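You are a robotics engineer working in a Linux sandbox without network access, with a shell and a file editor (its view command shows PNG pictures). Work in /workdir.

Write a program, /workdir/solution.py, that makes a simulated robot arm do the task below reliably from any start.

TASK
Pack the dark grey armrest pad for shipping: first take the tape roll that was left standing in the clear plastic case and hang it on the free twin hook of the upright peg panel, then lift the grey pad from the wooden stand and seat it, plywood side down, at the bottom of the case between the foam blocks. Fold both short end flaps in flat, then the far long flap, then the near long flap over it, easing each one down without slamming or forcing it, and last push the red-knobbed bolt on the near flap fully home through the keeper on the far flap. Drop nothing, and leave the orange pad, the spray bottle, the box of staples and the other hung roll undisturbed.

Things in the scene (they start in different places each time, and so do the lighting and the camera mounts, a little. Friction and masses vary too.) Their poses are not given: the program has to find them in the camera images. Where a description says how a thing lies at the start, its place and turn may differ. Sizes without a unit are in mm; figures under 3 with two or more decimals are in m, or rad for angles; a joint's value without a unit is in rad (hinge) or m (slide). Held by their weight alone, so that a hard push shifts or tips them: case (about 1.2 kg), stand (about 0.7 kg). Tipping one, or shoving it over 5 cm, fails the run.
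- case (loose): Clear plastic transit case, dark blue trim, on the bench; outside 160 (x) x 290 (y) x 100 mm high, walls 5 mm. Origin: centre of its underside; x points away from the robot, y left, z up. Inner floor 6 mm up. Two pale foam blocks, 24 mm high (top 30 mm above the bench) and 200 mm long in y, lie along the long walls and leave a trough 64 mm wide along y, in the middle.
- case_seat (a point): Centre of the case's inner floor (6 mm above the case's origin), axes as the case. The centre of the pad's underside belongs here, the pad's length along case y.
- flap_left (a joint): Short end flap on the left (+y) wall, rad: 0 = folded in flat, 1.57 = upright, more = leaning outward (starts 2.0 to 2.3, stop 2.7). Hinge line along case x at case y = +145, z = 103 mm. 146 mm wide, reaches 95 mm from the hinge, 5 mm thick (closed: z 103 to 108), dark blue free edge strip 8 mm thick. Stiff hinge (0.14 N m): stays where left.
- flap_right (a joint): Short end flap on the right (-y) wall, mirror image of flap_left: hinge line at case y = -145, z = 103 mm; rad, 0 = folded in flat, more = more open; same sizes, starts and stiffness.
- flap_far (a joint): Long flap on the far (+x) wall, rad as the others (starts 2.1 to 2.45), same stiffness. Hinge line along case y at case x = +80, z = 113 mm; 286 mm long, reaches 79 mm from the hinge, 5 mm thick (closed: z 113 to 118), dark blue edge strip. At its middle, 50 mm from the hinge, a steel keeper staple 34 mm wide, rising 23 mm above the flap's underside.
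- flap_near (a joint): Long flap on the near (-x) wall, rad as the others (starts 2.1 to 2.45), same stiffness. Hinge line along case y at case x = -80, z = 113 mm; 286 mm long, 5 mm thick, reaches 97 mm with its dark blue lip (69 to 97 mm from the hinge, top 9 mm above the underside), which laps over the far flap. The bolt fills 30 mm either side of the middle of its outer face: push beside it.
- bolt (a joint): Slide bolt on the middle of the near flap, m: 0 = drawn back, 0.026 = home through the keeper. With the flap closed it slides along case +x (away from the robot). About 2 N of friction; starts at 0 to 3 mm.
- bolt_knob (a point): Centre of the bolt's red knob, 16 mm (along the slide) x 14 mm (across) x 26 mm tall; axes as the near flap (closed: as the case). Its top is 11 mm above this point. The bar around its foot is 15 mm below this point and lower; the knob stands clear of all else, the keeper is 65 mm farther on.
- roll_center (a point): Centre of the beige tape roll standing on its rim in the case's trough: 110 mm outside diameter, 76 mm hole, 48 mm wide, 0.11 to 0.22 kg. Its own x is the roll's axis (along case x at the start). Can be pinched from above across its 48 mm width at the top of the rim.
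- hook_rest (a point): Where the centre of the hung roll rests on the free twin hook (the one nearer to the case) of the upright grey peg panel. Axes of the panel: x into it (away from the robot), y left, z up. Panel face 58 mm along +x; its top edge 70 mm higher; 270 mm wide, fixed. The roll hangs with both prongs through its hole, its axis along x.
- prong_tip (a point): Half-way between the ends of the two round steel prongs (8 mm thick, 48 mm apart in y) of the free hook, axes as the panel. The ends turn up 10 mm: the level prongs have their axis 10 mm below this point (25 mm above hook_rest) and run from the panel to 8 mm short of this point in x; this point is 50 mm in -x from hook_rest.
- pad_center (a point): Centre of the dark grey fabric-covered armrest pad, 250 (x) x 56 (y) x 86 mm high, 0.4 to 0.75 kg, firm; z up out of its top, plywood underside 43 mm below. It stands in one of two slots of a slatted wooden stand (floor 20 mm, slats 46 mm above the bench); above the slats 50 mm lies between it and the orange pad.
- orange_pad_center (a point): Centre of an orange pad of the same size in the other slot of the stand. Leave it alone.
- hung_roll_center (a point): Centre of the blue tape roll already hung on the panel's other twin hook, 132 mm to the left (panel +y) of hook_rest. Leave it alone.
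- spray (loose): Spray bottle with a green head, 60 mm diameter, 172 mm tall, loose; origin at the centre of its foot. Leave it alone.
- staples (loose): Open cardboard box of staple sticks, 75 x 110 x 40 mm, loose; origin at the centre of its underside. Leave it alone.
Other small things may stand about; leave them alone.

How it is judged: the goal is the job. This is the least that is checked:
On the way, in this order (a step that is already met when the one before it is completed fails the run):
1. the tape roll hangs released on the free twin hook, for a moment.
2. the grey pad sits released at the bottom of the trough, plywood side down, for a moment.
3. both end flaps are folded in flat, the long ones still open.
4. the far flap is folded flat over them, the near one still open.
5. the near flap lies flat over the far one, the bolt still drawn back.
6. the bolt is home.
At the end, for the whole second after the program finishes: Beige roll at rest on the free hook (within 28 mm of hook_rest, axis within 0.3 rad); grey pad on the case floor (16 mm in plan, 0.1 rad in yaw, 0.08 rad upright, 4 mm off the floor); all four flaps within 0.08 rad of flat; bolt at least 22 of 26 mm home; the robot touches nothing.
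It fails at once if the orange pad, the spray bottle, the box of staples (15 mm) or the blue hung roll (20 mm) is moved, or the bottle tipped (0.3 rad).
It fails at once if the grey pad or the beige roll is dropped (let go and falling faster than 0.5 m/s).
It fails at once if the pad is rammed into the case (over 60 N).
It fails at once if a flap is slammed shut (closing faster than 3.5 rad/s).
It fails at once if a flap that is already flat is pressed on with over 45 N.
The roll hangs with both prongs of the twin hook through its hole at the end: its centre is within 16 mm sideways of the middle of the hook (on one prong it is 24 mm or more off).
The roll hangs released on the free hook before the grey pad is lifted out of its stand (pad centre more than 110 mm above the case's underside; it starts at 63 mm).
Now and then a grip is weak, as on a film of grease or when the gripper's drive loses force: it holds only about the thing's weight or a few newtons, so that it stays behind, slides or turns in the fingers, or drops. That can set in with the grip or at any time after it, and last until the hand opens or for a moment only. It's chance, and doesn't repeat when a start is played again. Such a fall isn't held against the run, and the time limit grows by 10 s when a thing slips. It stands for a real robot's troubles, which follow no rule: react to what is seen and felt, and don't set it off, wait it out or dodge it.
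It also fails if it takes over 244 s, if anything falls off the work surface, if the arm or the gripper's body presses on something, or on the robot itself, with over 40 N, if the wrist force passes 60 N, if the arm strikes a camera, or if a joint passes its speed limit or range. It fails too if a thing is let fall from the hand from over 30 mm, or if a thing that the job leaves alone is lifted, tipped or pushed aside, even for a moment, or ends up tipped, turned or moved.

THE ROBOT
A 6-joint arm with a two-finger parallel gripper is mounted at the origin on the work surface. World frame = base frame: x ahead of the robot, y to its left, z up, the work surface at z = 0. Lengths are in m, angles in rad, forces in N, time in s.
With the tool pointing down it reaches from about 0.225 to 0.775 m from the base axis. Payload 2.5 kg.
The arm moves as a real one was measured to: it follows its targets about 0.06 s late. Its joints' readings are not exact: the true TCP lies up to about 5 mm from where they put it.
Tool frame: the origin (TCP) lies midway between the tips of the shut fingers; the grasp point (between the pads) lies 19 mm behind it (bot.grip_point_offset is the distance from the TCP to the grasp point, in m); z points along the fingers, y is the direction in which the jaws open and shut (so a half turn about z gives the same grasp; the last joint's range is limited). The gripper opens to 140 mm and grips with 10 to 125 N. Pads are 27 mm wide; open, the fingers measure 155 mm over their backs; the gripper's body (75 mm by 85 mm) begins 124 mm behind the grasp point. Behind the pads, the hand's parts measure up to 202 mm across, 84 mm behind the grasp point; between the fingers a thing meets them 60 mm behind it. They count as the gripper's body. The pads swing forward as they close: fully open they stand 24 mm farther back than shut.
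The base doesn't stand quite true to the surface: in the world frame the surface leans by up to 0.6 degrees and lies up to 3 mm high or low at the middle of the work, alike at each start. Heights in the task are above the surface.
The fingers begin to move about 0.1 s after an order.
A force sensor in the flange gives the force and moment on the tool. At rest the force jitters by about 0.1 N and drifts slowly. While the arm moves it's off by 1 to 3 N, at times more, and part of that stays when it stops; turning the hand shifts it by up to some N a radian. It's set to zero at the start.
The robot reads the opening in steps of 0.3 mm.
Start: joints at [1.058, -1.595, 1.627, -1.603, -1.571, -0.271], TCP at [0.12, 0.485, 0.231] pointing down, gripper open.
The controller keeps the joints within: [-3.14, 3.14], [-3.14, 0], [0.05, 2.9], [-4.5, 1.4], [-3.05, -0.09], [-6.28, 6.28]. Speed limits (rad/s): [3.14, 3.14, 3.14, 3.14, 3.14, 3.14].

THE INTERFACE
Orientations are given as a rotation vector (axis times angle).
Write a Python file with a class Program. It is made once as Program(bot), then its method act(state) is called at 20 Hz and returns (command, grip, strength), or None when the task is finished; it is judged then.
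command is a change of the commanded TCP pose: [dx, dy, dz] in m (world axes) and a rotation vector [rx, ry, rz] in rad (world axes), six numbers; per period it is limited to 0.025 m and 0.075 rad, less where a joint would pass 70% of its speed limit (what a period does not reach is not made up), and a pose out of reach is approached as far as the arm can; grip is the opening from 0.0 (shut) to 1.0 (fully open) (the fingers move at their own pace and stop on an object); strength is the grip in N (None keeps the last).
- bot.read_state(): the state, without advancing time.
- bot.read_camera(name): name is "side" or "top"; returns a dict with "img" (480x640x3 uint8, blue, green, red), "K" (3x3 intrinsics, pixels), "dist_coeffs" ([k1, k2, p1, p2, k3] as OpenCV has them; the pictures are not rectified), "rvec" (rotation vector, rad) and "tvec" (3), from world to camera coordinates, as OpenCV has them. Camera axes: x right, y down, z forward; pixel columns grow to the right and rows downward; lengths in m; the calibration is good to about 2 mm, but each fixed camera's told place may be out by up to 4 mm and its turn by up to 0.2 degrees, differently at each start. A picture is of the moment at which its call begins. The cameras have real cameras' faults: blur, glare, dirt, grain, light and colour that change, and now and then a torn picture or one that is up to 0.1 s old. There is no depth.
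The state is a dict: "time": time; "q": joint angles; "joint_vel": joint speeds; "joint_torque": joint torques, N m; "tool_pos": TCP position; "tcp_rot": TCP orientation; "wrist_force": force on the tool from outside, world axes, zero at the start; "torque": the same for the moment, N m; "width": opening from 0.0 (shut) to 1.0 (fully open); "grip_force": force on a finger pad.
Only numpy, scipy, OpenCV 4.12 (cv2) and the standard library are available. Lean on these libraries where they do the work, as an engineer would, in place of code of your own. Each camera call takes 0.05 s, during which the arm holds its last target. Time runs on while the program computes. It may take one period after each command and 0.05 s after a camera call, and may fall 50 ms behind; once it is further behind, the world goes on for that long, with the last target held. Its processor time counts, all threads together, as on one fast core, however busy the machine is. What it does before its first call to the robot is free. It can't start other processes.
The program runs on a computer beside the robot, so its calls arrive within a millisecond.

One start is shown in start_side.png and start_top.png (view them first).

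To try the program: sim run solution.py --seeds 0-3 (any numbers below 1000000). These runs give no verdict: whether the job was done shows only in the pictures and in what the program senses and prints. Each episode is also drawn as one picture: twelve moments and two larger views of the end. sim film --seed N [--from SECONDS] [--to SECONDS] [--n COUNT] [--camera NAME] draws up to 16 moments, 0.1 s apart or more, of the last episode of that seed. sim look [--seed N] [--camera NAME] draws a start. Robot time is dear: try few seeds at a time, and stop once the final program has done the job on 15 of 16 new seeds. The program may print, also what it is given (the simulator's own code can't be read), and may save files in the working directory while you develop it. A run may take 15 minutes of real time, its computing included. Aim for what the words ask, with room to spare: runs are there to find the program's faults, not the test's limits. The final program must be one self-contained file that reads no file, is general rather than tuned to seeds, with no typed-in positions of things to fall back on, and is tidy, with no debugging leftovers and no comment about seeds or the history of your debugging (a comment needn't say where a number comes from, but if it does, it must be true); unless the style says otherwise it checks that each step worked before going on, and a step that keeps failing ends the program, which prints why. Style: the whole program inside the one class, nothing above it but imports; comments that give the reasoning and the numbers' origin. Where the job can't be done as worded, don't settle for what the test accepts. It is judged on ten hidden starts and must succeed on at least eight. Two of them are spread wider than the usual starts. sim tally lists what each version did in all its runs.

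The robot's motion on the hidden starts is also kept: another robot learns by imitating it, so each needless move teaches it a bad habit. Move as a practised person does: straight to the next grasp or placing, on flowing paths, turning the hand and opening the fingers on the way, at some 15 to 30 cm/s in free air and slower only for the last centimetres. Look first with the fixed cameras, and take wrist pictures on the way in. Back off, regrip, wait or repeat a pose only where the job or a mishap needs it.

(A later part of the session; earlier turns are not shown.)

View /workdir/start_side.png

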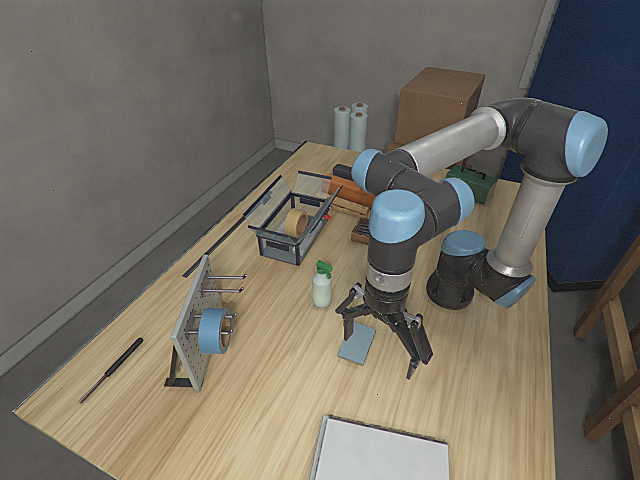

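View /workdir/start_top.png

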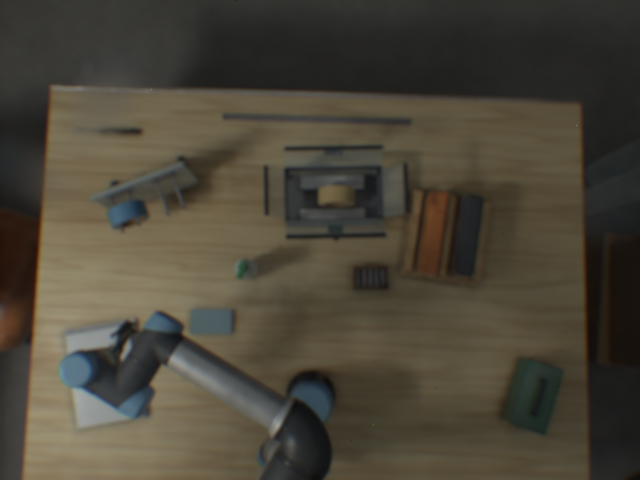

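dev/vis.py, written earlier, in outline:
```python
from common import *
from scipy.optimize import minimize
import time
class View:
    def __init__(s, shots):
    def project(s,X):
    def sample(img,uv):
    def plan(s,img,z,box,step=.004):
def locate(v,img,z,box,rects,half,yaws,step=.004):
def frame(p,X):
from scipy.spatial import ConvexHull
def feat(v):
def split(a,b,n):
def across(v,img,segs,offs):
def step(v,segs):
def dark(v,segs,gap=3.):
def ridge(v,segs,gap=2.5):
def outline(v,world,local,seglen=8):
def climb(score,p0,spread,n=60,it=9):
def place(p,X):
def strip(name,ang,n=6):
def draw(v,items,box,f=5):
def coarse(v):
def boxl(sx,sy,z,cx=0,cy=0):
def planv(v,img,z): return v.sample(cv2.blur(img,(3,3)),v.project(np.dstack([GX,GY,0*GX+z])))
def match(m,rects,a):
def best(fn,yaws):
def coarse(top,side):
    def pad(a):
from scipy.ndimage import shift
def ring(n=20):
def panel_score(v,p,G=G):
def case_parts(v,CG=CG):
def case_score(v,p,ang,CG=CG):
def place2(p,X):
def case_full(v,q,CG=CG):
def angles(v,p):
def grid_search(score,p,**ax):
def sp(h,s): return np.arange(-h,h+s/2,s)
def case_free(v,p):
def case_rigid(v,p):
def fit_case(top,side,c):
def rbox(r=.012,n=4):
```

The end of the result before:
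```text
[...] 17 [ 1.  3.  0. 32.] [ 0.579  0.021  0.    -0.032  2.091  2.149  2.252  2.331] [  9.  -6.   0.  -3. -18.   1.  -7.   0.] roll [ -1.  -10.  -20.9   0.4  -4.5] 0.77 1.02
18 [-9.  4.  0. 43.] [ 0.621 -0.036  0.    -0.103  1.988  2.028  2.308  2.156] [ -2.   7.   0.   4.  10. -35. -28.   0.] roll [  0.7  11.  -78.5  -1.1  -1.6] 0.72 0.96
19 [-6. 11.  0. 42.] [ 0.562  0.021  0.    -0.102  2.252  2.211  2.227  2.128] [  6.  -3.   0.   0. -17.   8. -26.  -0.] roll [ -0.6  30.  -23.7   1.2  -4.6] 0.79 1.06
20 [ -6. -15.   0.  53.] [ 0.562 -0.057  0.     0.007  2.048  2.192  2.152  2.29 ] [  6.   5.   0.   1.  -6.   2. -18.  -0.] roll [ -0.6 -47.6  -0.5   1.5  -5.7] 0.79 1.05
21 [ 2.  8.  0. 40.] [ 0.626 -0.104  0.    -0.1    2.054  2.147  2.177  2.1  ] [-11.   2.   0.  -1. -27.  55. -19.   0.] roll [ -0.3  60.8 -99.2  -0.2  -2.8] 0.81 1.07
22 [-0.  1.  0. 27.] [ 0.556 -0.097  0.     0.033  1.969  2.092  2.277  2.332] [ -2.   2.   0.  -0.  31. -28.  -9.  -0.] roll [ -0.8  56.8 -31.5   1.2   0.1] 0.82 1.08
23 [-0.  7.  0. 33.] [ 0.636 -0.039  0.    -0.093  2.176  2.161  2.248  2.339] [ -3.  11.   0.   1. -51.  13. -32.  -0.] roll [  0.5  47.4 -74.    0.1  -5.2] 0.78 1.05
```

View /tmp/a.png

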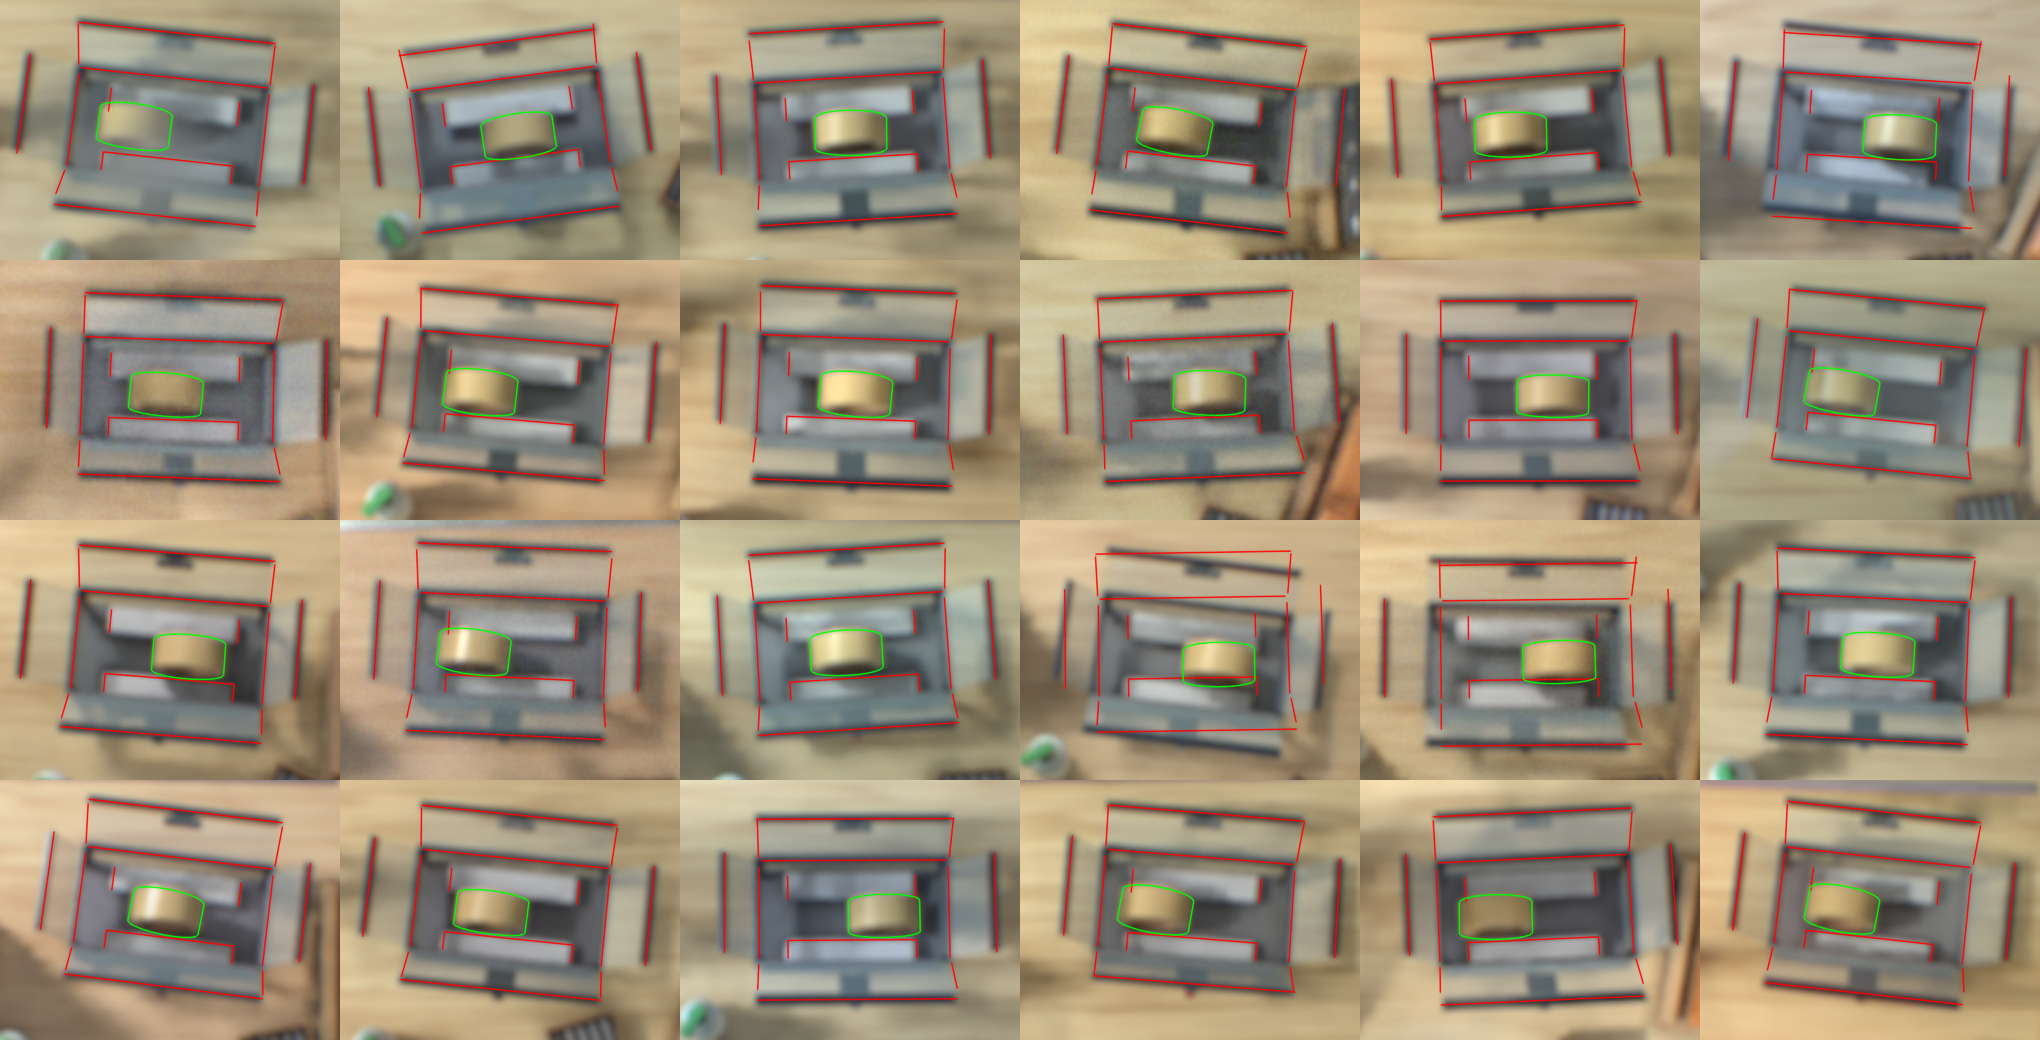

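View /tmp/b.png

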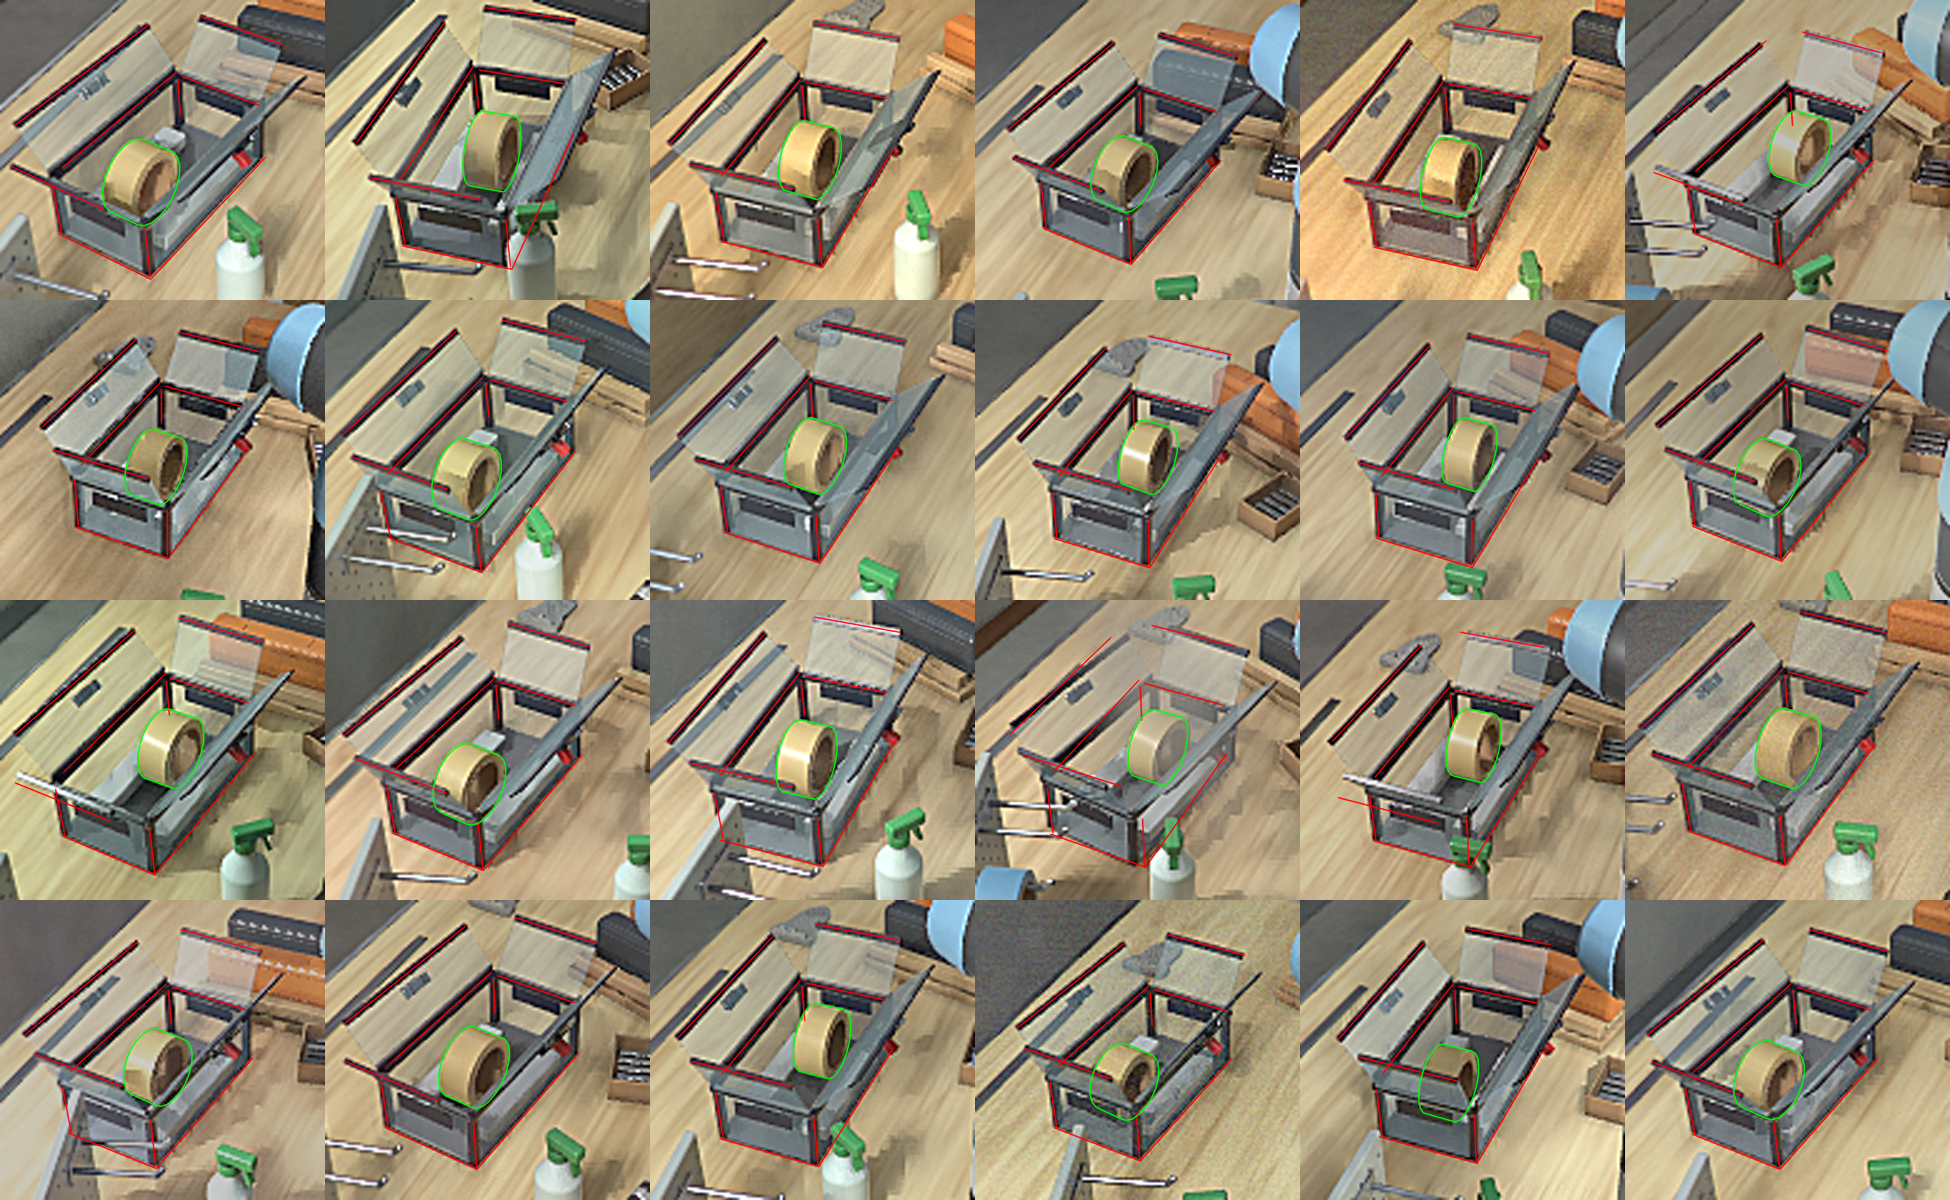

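```bash
cd /workdir/dev; cat > t4.py <<'E'
from vis import *
import vis
np.set_printoptions(suppress=True,linewidth=200)
R=pickle.load(open('coarse.pkl','rb'))
V={};P={}
A=[];B=[];C=[]
for i in range(24):
    if i==11: continue
    d=load(i);top=View(d['top']);side=View(d['side']);V[i]=top,side
    r=R[i]['r']
    # poses about the blue roll
    def about(c): 
        p=c.copy();p[:,0]+=.132*np.sin(c[:,3]);p[:,1]-=.132*np.cos(c[:,3]);return p
    c=grid_search(lambda c:panel_score(top,about(c))+panel_score(side,about(c)),r,a3=sp(.5,.025),a0=sp(.016,.008),a1=sp(.008,.008))
    p=about(c[None])[0];o=[]
    for v in (top,side):
        q=grid_search(lambda p:panel_score(v,p),p,a0=sp(.012,.003),a1=sp(.016,.004))
        q,_=climb(lambda p:panel_score(v,p),q,[.002,.002,0,.015]);o.append(q)
        (A if v is top else B).append(draw(v,[(place(q,panel_score.last),(0,0,255))],(*(v.project(place(q,[.02,.066,.15]))-[70,50 if v is top else 70]).astype(int),140,100 if v is top else 150),2.4))
    P[i]=o
    print(i,o[0].round(3),((o[1]-o[0])*1000).round(), ((R[i]['cs']-R[i]['c'])[:2]*1000).round())
cv2.imwrite('/tmp/a.png',grid(A,6));cv2.imwrite('/tmp/b.png',grid(B,6))
for k,vals in dict(H=np.arange(.15,.185,.004),th=np.arange(.008,.02,.002),py=np.arange(.056,.078,.004),rx=np.arange(-.009,.01,.003)).items():
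    for ci in(0,1):
        out=[]
        for val in vals:
            g=dict(G);g[k]=val;s=0
            for i in list(P)[:10]:
                v=V[i][ci];p=P[i][ci].copy()
                if k=='H':
                    t=np.array([p[0],p[1],.19]);p[:2]+=((v.eye-t)/(v.eye[2]-.19))[:2]*(val-G['H'])
                s+=climb(lambda p:panel_score(v,p,g),p,[.002,.002,0,.008],40,7)[1]
            out.append(s/10)
        print(k,ci,vals.round(3),np.round(out,1))
E
OMP_NUM_THREADS=1 python3 t4.py
```

View /tmp/a.png

View /tmp/b.png

```text
Traceback (most recent call last):
  File "/workdir/dev/t4.py", line 14, in <module>
    c=grid_search(lambda c:panel_score(top,about(c))+panel_score(side,about(c)),r,a3=sp(.5,.025),a0=sp(.016,.008),a1=sp(.008,.008))
  File "/workdir/dev/vis.py", line 182, in grid_search
    return c[np.argmax(score(c))]
                       ~~~~~^^^
  File "/workdir/dev/t4.py", line 14, in <lambda>
    c=grid_search(lambda c:panel_score(top,about(c))+panel_score(side,about(c)),r,a3=sp(.5,.025),a0=sp(.016,.008),a1=sp(.008,.008))
                           ~~~~~~~~~~~^^^^^^^^^^^^^^
  File "/workdir/dev/vis.py", line 147, in panel_score
    return step(v,place(p,np.concatenate([E,ol])))+2*ridge(v,place(p,pr))
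           ~~~~^^^^^^^^^^^^^^^^^^^^^^^^^^^^^^^^^^^
  File "/workdir/dev/vis.py", line 60, in step
    (a,b),L=across(v,feat(v),segs,[-1.,1.])
            ~~~~~~^^^^^^^^^^^^^^^^^^^^^^^^^
  File "/workdir/dev/vis.py", line 57, in across
    val=v.sample(img,pts)
  File "/workdir/dev/vis.py", line 23, in sample
    return cv2.remap(img,m,None,cv2.INTER_LINEAR,borderMode=cv2.BORDER_REPLICATE).reshape(uv.shape[:-1]+img.shape[2:])
           ~~~~~~~~~^^^^^^^^^^^^^^^^^^^^^^^^^^^^^^^^^^^^^^^^^^^^^^^^^^^^^^^^^^^^^
cv2.error: OpenCV(4.12.0) /io/opencv/modules/imgproc/src/imgwarp.cpp:1713: error: (-215:Assertion failed) dst.cols < SHRT_MAX && dst.rows < SHRT_MAX && src.cols < SHRT_MAX && src.rows < SHRT_MAX in function 'remap'
```

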